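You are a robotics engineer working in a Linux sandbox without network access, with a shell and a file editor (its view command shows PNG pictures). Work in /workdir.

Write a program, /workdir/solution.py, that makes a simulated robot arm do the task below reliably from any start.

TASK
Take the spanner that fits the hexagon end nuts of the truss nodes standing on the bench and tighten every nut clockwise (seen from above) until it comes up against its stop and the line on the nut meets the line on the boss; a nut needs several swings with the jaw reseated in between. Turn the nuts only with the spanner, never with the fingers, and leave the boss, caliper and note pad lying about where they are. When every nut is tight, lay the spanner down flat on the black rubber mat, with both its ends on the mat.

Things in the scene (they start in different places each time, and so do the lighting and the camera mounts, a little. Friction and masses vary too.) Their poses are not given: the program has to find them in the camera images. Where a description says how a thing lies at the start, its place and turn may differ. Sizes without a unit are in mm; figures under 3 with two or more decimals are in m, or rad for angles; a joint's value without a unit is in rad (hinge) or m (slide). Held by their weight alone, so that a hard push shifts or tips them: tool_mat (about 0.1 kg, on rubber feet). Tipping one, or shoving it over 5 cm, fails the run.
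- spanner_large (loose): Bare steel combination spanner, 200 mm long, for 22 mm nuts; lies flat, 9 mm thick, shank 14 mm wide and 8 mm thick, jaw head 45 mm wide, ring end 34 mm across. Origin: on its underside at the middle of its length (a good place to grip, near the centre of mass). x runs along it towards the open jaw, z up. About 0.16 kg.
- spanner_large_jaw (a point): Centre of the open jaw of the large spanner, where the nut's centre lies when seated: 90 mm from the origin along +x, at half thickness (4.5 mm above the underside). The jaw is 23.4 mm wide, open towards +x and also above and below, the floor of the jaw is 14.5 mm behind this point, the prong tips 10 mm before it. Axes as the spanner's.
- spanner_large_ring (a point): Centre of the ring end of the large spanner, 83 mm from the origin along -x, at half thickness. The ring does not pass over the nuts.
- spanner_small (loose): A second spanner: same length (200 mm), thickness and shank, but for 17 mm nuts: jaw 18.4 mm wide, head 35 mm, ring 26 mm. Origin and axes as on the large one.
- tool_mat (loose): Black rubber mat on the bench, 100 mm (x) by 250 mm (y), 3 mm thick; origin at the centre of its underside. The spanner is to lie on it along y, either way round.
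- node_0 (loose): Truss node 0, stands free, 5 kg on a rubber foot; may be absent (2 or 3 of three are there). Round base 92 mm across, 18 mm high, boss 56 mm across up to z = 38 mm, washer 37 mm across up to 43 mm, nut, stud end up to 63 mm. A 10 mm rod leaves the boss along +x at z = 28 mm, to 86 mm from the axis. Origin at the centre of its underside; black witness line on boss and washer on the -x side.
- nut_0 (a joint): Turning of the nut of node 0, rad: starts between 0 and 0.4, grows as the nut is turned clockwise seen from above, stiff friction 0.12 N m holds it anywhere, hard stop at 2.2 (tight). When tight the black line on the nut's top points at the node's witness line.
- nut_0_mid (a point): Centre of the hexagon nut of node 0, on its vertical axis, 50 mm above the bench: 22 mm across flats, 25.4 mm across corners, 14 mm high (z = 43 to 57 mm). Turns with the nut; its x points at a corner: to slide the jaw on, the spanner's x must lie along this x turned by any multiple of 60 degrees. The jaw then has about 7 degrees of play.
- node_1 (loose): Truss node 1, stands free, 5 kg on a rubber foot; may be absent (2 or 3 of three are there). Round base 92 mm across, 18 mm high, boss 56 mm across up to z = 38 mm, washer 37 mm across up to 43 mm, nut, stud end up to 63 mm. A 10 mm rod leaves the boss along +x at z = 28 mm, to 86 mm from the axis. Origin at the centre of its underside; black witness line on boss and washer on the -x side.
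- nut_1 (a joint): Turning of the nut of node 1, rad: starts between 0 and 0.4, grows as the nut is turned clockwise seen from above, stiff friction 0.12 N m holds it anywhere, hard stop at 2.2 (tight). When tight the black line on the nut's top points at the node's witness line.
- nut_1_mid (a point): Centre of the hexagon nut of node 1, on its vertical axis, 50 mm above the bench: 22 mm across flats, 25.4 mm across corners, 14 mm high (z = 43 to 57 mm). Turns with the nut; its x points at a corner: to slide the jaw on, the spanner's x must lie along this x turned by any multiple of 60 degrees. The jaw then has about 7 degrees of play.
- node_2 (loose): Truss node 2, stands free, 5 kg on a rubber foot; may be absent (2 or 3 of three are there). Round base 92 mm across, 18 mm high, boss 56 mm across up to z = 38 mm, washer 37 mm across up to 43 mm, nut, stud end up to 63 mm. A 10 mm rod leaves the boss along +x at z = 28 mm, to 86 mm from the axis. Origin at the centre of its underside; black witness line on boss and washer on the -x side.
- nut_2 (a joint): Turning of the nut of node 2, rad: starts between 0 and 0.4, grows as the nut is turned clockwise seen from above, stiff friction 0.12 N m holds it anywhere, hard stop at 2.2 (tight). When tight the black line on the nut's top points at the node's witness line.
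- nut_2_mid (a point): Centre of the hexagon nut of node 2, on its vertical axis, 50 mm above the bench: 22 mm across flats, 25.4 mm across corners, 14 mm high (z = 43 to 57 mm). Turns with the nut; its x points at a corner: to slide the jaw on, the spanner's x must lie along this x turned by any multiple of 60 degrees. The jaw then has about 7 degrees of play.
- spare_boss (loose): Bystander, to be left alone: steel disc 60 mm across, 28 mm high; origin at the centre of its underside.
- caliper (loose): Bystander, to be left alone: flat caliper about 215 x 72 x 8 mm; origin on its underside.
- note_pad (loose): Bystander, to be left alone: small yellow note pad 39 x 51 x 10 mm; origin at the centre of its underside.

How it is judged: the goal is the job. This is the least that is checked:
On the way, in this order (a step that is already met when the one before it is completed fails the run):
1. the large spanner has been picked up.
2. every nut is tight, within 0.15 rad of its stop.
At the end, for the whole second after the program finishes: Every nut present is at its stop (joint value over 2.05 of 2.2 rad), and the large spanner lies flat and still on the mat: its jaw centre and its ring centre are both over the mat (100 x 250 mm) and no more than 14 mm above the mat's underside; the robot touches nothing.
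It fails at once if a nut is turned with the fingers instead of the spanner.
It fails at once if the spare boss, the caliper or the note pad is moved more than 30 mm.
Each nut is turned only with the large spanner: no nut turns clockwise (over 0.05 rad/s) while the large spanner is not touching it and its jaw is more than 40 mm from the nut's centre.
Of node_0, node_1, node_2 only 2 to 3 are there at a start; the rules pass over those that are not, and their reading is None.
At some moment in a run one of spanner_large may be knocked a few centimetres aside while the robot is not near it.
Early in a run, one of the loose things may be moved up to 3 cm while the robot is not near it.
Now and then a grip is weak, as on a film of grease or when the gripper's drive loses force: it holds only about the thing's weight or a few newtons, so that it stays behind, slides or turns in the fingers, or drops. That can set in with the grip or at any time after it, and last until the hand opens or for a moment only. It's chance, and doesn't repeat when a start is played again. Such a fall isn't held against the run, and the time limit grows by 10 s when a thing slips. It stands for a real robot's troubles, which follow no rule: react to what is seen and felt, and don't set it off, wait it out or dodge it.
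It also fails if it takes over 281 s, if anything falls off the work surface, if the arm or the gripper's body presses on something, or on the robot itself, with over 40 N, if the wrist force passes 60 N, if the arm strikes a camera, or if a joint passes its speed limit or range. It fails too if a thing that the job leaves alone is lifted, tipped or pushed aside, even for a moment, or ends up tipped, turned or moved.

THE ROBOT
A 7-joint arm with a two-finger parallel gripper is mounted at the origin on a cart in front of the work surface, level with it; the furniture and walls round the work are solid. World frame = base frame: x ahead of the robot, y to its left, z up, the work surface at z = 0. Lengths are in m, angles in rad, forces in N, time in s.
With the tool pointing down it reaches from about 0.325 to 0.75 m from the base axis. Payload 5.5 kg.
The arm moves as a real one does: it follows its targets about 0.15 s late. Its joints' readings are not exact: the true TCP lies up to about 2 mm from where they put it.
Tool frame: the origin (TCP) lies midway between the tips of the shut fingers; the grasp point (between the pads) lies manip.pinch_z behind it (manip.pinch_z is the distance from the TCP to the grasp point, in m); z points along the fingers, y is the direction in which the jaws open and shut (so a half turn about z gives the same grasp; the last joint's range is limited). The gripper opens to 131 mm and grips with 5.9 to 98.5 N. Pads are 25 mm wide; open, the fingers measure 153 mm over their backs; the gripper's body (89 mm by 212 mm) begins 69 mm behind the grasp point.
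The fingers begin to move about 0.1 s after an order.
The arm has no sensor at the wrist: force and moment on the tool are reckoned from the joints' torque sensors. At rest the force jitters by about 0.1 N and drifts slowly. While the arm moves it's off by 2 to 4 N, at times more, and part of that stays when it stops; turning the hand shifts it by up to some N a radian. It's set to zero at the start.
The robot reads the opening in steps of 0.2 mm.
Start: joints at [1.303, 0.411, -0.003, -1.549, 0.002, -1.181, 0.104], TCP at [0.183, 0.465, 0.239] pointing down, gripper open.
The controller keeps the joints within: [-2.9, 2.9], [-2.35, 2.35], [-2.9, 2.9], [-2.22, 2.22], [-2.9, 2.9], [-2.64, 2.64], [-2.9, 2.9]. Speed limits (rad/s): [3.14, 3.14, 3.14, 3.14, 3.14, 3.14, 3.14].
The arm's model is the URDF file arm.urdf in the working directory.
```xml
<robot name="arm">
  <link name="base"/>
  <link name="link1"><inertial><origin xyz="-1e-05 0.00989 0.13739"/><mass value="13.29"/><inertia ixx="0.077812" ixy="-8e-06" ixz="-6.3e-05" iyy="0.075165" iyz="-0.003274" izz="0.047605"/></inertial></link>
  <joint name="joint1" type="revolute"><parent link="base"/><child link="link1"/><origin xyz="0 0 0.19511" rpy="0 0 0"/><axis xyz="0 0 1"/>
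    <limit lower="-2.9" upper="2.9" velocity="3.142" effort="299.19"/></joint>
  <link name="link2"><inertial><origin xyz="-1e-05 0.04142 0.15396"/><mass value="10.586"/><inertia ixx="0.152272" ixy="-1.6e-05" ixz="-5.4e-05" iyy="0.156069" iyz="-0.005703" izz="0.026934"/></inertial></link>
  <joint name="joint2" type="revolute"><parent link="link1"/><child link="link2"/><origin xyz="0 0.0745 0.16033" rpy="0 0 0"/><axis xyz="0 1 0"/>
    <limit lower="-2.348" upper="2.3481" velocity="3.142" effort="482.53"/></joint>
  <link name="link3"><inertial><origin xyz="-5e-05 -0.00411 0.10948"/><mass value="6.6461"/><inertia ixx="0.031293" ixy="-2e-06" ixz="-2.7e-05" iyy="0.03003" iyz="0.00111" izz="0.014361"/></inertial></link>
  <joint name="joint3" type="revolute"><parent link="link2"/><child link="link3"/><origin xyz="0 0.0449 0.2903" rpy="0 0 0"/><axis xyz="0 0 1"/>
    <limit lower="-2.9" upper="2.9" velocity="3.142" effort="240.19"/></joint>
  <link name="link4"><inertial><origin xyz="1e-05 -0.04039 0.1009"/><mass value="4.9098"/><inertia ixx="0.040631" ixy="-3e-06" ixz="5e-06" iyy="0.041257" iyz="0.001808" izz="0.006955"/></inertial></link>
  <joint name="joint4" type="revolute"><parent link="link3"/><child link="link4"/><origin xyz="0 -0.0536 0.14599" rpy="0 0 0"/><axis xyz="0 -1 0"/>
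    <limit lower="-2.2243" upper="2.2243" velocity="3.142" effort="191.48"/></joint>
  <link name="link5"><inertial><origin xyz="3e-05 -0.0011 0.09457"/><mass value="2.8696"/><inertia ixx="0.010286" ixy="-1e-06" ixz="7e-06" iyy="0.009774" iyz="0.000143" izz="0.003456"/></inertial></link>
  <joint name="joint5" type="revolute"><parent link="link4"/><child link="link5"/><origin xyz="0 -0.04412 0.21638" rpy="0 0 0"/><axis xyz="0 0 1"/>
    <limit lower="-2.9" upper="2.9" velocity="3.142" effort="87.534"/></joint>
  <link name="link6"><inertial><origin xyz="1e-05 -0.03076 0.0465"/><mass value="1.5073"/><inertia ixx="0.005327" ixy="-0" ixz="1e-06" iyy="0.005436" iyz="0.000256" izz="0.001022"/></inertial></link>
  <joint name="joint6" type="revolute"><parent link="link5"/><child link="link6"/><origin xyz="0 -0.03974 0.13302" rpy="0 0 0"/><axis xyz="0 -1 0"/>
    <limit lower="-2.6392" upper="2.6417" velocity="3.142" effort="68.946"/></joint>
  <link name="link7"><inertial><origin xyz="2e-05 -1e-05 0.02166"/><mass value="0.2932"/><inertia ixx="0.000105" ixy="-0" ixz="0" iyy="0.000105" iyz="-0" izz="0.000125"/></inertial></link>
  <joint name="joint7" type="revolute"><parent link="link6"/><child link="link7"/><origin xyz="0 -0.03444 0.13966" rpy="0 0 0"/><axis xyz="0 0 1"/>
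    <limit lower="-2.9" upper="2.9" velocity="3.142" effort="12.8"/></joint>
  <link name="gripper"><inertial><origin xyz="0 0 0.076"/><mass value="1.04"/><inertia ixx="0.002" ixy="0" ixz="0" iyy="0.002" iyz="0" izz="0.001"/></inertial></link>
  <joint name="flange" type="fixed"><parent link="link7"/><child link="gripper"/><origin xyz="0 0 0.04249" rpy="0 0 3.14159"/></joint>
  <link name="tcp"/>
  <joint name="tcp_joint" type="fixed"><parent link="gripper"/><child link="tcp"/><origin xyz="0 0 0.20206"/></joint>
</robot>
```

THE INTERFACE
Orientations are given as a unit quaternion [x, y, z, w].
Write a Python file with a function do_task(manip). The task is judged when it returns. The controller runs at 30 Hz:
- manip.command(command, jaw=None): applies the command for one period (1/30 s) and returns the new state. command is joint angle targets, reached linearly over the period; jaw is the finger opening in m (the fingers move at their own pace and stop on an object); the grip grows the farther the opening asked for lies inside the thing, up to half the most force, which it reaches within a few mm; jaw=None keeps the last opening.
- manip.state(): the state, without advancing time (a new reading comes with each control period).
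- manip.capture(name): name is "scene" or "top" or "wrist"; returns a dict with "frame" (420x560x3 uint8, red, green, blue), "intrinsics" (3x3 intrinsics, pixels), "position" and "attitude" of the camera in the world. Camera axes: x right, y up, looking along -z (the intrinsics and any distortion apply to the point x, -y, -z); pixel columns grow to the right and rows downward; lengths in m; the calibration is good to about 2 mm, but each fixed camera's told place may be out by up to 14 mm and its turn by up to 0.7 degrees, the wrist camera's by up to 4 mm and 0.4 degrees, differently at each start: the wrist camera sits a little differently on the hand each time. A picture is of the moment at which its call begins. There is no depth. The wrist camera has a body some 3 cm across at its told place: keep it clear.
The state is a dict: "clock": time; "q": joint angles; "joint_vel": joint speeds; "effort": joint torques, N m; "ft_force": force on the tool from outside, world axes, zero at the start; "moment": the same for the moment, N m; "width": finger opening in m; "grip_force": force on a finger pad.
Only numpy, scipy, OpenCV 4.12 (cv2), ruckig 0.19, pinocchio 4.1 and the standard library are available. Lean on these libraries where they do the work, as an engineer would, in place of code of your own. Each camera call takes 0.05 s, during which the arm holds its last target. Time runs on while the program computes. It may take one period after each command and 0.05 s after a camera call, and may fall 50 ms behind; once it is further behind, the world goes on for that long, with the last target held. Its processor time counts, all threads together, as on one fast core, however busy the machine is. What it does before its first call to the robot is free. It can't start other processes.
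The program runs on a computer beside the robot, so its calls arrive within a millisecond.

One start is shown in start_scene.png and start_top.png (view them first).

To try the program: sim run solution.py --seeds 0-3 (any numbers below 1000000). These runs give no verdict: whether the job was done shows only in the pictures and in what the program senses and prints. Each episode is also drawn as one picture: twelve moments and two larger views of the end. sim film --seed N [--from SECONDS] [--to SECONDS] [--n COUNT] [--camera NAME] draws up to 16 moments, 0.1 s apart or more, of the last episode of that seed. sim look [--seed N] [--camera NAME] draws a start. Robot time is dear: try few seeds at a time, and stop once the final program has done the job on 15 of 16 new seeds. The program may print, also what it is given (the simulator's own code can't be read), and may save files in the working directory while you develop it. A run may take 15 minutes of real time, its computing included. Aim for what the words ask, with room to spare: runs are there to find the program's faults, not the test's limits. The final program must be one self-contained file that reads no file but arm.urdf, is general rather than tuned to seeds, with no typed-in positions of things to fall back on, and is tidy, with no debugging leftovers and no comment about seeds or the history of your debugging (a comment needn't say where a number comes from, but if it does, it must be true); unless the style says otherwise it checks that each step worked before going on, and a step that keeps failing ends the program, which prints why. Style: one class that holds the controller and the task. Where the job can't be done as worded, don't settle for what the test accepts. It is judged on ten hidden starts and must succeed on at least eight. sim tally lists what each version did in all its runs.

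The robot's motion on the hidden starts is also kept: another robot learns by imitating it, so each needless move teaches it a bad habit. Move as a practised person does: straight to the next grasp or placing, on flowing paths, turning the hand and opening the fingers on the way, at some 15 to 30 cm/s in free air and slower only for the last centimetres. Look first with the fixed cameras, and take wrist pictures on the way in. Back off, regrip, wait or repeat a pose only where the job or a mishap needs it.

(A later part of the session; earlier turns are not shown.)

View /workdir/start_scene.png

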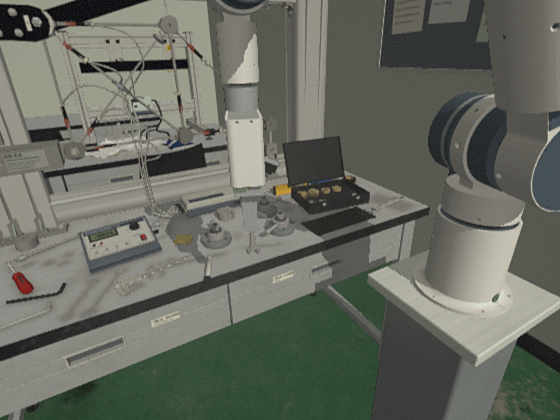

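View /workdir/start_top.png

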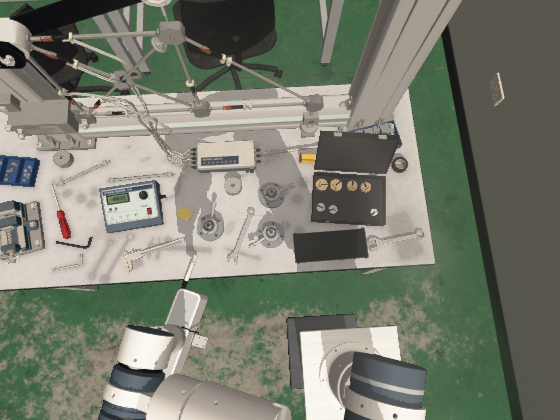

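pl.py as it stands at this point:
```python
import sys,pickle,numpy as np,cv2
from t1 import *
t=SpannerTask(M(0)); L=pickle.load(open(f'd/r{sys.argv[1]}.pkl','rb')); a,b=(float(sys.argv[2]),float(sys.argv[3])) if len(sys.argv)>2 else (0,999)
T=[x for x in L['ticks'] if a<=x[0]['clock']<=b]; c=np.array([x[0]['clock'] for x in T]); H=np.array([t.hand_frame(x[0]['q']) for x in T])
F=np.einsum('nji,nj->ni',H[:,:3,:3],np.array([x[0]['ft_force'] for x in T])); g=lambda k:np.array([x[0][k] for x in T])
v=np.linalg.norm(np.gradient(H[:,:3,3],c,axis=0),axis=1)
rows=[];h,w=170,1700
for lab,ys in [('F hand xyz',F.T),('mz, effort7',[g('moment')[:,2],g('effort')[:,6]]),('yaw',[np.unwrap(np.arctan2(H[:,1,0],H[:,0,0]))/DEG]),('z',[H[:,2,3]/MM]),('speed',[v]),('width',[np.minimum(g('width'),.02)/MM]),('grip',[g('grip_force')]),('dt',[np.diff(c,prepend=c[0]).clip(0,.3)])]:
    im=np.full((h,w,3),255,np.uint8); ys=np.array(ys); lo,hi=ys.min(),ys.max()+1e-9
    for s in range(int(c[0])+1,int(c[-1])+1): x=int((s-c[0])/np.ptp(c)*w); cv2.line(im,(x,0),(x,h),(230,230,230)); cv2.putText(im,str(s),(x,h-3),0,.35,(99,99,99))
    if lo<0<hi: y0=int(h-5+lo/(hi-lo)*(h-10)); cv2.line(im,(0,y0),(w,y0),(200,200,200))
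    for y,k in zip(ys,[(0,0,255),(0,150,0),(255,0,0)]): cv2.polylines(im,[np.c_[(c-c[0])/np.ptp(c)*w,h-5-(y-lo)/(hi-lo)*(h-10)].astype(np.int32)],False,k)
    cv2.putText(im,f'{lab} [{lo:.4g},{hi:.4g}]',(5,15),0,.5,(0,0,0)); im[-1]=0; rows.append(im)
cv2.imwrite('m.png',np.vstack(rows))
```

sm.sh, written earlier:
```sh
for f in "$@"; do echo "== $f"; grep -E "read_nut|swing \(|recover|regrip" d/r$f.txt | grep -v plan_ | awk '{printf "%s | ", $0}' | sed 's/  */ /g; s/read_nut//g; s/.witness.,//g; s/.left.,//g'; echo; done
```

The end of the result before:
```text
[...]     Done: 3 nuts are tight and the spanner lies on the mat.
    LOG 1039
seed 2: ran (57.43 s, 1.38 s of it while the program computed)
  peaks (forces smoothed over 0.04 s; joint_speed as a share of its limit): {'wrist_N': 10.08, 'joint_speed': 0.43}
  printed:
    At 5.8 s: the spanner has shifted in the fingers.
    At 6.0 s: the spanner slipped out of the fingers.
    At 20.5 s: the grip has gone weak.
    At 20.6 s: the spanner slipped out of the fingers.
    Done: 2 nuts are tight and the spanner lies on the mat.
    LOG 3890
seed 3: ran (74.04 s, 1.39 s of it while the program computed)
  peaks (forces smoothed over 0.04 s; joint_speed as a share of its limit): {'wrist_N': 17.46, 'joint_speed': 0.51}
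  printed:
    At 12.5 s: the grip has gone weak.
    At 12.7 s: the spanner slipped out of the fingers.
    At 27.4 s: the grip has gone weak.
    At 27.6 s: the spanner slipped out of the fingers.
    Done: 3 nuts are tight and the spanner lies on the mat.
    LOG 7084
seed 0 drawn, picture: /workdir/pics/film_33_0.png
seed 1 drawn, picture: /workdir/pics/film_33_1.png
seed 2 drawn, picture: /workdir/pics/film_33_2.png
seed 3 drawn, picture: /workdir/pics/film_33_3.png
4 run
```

```bash
cd /workdir; awk '$1>22 && $1<37' d/r1039.txt | grep -v -E "INJECT|plan_|fit_nut"| sed 's/array//; s/  */ /g'; sh sm.sh 2219 1039 3890 7084; python pl.py 1039 22 40; sim film --seed 1 --from 22.4 --to 31 --n 16 --camera wrist
```

View /workdir/m.png

View /workdir/pics/film_33_3.png

```text
 22.62 recover
 22.62 regrip
 22.79 recover
 23.06 pick_up
 23.79 pic 14 wrist
 23.97 fit_spanner (([427.83, 251.89, -15.96, 41.86, 0. ]), 0.7)
 24.00 read_nut False
 24.73 pic 15 wrist
 24.73 fit_spanner (([428.33, 252.39, -16.43, 38.86, 4.05]), 0.84)
 25.65 pic 16 wrist
 25.65 fit_spanner (([428.45, 252.54, -16.56, 37.09, 5.39]), 0.85)
 27.07 recover
 27.33 pick_up
 27.33 pic 17 wrist
 27.42 fit_spanner (([429.84, 254. , -18.12, 17.78, 0. ]), 0.45)
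 27.45 fit_spanner (([478.85, 237.97, -20.34, 5.87, 0. ]), 0.3)
 27.48 fit_spanner (([401.02, 165.31, -11.9 , 8.48, 0. ]), 0.26)
 27.52 fit_spanner (([380.57, 255.22, -20.06, 8.13, 0. ]), 0.13)
 28.38 pic 18 wrist
 28.56 fit_spanner (([430.5 , 253.41, -16.78, 17.88, 0. ]), 0.54)
 29.29 pic 19 wrist
 29.29 fit_spanner (([429.78, 253.04, -17.08, 29.25, 11.38]), 0.85)
 30.27 pic 20 wrist
 30.27 fit_spanner (([429.64, 253.09, -17.07, 28.72, 11.51]), 0.84)
 31.32 pic 21 wrist
 31.32 fit_spanner (([ 0.39, -0.44, 0.25, 9.72, 0. ]), 0.71)
 31.32 regrip
 31.74 set_down
 35.21 pick_up
 35.21 pic 22 wrist
 35.29 fit_spanner (([426.86, 35.65, -87.78, 15.64, 0. ]), 0.83)
 35.92 pic 23 wrist
 35.92 fit_spanner (([ 0.27, -0.34, 0.08, 10.21, 0. ]), 0.7)
 35.92 approach
== 2219
 6.99  False | 8.07  (1,  106.4,  65.8, True) | 9.21  (1,  106.0,  65.9, True) | 10.82 recover | 10.99 recover | 12.73  False | 15.57 regrip | 25.28  (1,  97.4,  65.8, True) | 26.08  (1,  97.6,  65.8, True) | 28.30 swing (False, 'lead', 16.0) | 29.37  (1,  48.9,  65.8, True) | 32.42 swing (True, 'lead', 21.9) | 33.22  (1,  0.3,  65.7, True) | 35.12  (0,  124.3,  -58.4, True) | 35.78  (0,  124.2,  -58.4, True) | 38.17 swing (False, 'lead', 15.8) | 40.03  (0,  65.3,  -58.5, True) | 43.35 swing (True, 'lead', 21.7) | 44.15  (0,  -0.1,  -58.3, True) | 45.53 recover | 45.53 regrip | 45.70 recover | 
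== 1039
 8.22 recover | 8.22 regrip | 8.47 recover | 9.51  (1,  118.4,  -133.1, True) | 12.21 regrip | 18.38  (1,  118.6,  -133.2, True) | 19.04  (1,  117.8,  -132.9, True) | 21.43 swing (False, 'lead', 16.2) | 22.62 recover | 22.62 regrip | 22.79 recover | 24.00  False | 27.07 recover | 31.32 regrip | 37.79  False | 38.64  (1,  58.5,  -133.2, True) | 39.31  (1,  58.2,  -133.1, True) | 42.42 swing (True, 'lead', 22.3) | 43.23  (1,  -0.2,  -132.9, True) | 44.46  False | 45.44  (0,  118.0,  -95.2, True) | 46.21  (0,  117.1,  -95.2, True) | 48.66 swing (False, 'lead', 16.6) | 50.52  (0,  56.6,  -95.2, True) | 53.64 swing (True, 'lead', 22.6) | 54.44  (0,  -0.4,  -94.9, True) | 56.21  (2,  107.5,  -10.6, True) | 56.98  (2,  107.4,  -10.5, True) | 59.36 swing (False, 'lead', 16.6) | 61.23  (2,  47.6,  -10.6, True) | 64.14 swing (True, 'lead', 22.7) | 64.94  (2,  0.1,  -10.4, True) | 
== 3890
 5.77 recover | 5.77 regrip | 6.02 recover | 7.10  (1,  115.4,  80.3, True) | 10.10 regrip | 19.32  (1,  116.0,  80.2, True) | 19.98  (1,  115.4,  80.3, True) | 20.47 recover | 20.63 recover | 22.38  False | 25.04 regrip | 31.91  (1,  115.5,  80.3, True) | 32.58  (1,  115.5,  80.3, True) | 34.96 swing (False, 'lead', 16.7) | 36.83  (1,  55.6,  80.5, True) | 39.88 swing (True, 'lead', 22.8) | 40.67  (1,  0.2,  80.3, True) | 42.21  (0,  118.2,  9.1, True) | 43.14  (0,  118.4,  9.1, True) | 45.36 swing (False, 'lead', 16.3) | 47.23  (0,  69.6,  9.2, True) | 50.67 swing (True, 'lead', 22.1) | 51.48  (0,  -0.2,  9.1, True) | 
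== 7084
 8.80  False | 9.28  (1,  108.9,  -179.3, True) | 10.32  (1,  109.2,  -179.2, True) | 12.00 swing (False, 'lead', 16.1) | 12.50 recover | 12.67 recover | 14.37  False | 17.13 regrip | 26.50  (2,  115.5,  -176.4, True) | 27.40 recover | 27.40 regrip | 27.57 recover | 29.21  False | 31.88 regrip | 39.21  (2,  114.5,  -176.2, True) | 39.88  (2,  114.9,  -176.2, True) | 42.09 swing (False, 'lead', 16.3) | 43.96  (2,  63.5,  -176.2, True) | 47.24 swing (True, 'lead', 21.9) | 48.04  (2,  0.1,  -176.2, True) | 50.17  (0,  112.1,  -51.7, True) | 50.84  (0,  111.9,  -51.7, True) | 53.06 swing (False, 'lead', 16.2) | 54.92  (0,  61.8,  -51.5, True) | 58.11 swing (True, 'lead', 21.9) | 58.91  (0,  -0.6,  -51.5, True) | 60.31  (1,  85.6,  -177.5, True) | 60.98  (1,  88.1,  -179.0, True) | 63.42 swing (False, 'lead', 16.2) | 65.29  (1,  28.1,  -179.0, True) | 67.64 swing (True, 'lead', 18.5) | 68.44  (1,  0.2,  -179.4, True) | 
picture: /workdir/pics/part_1_1.png
```

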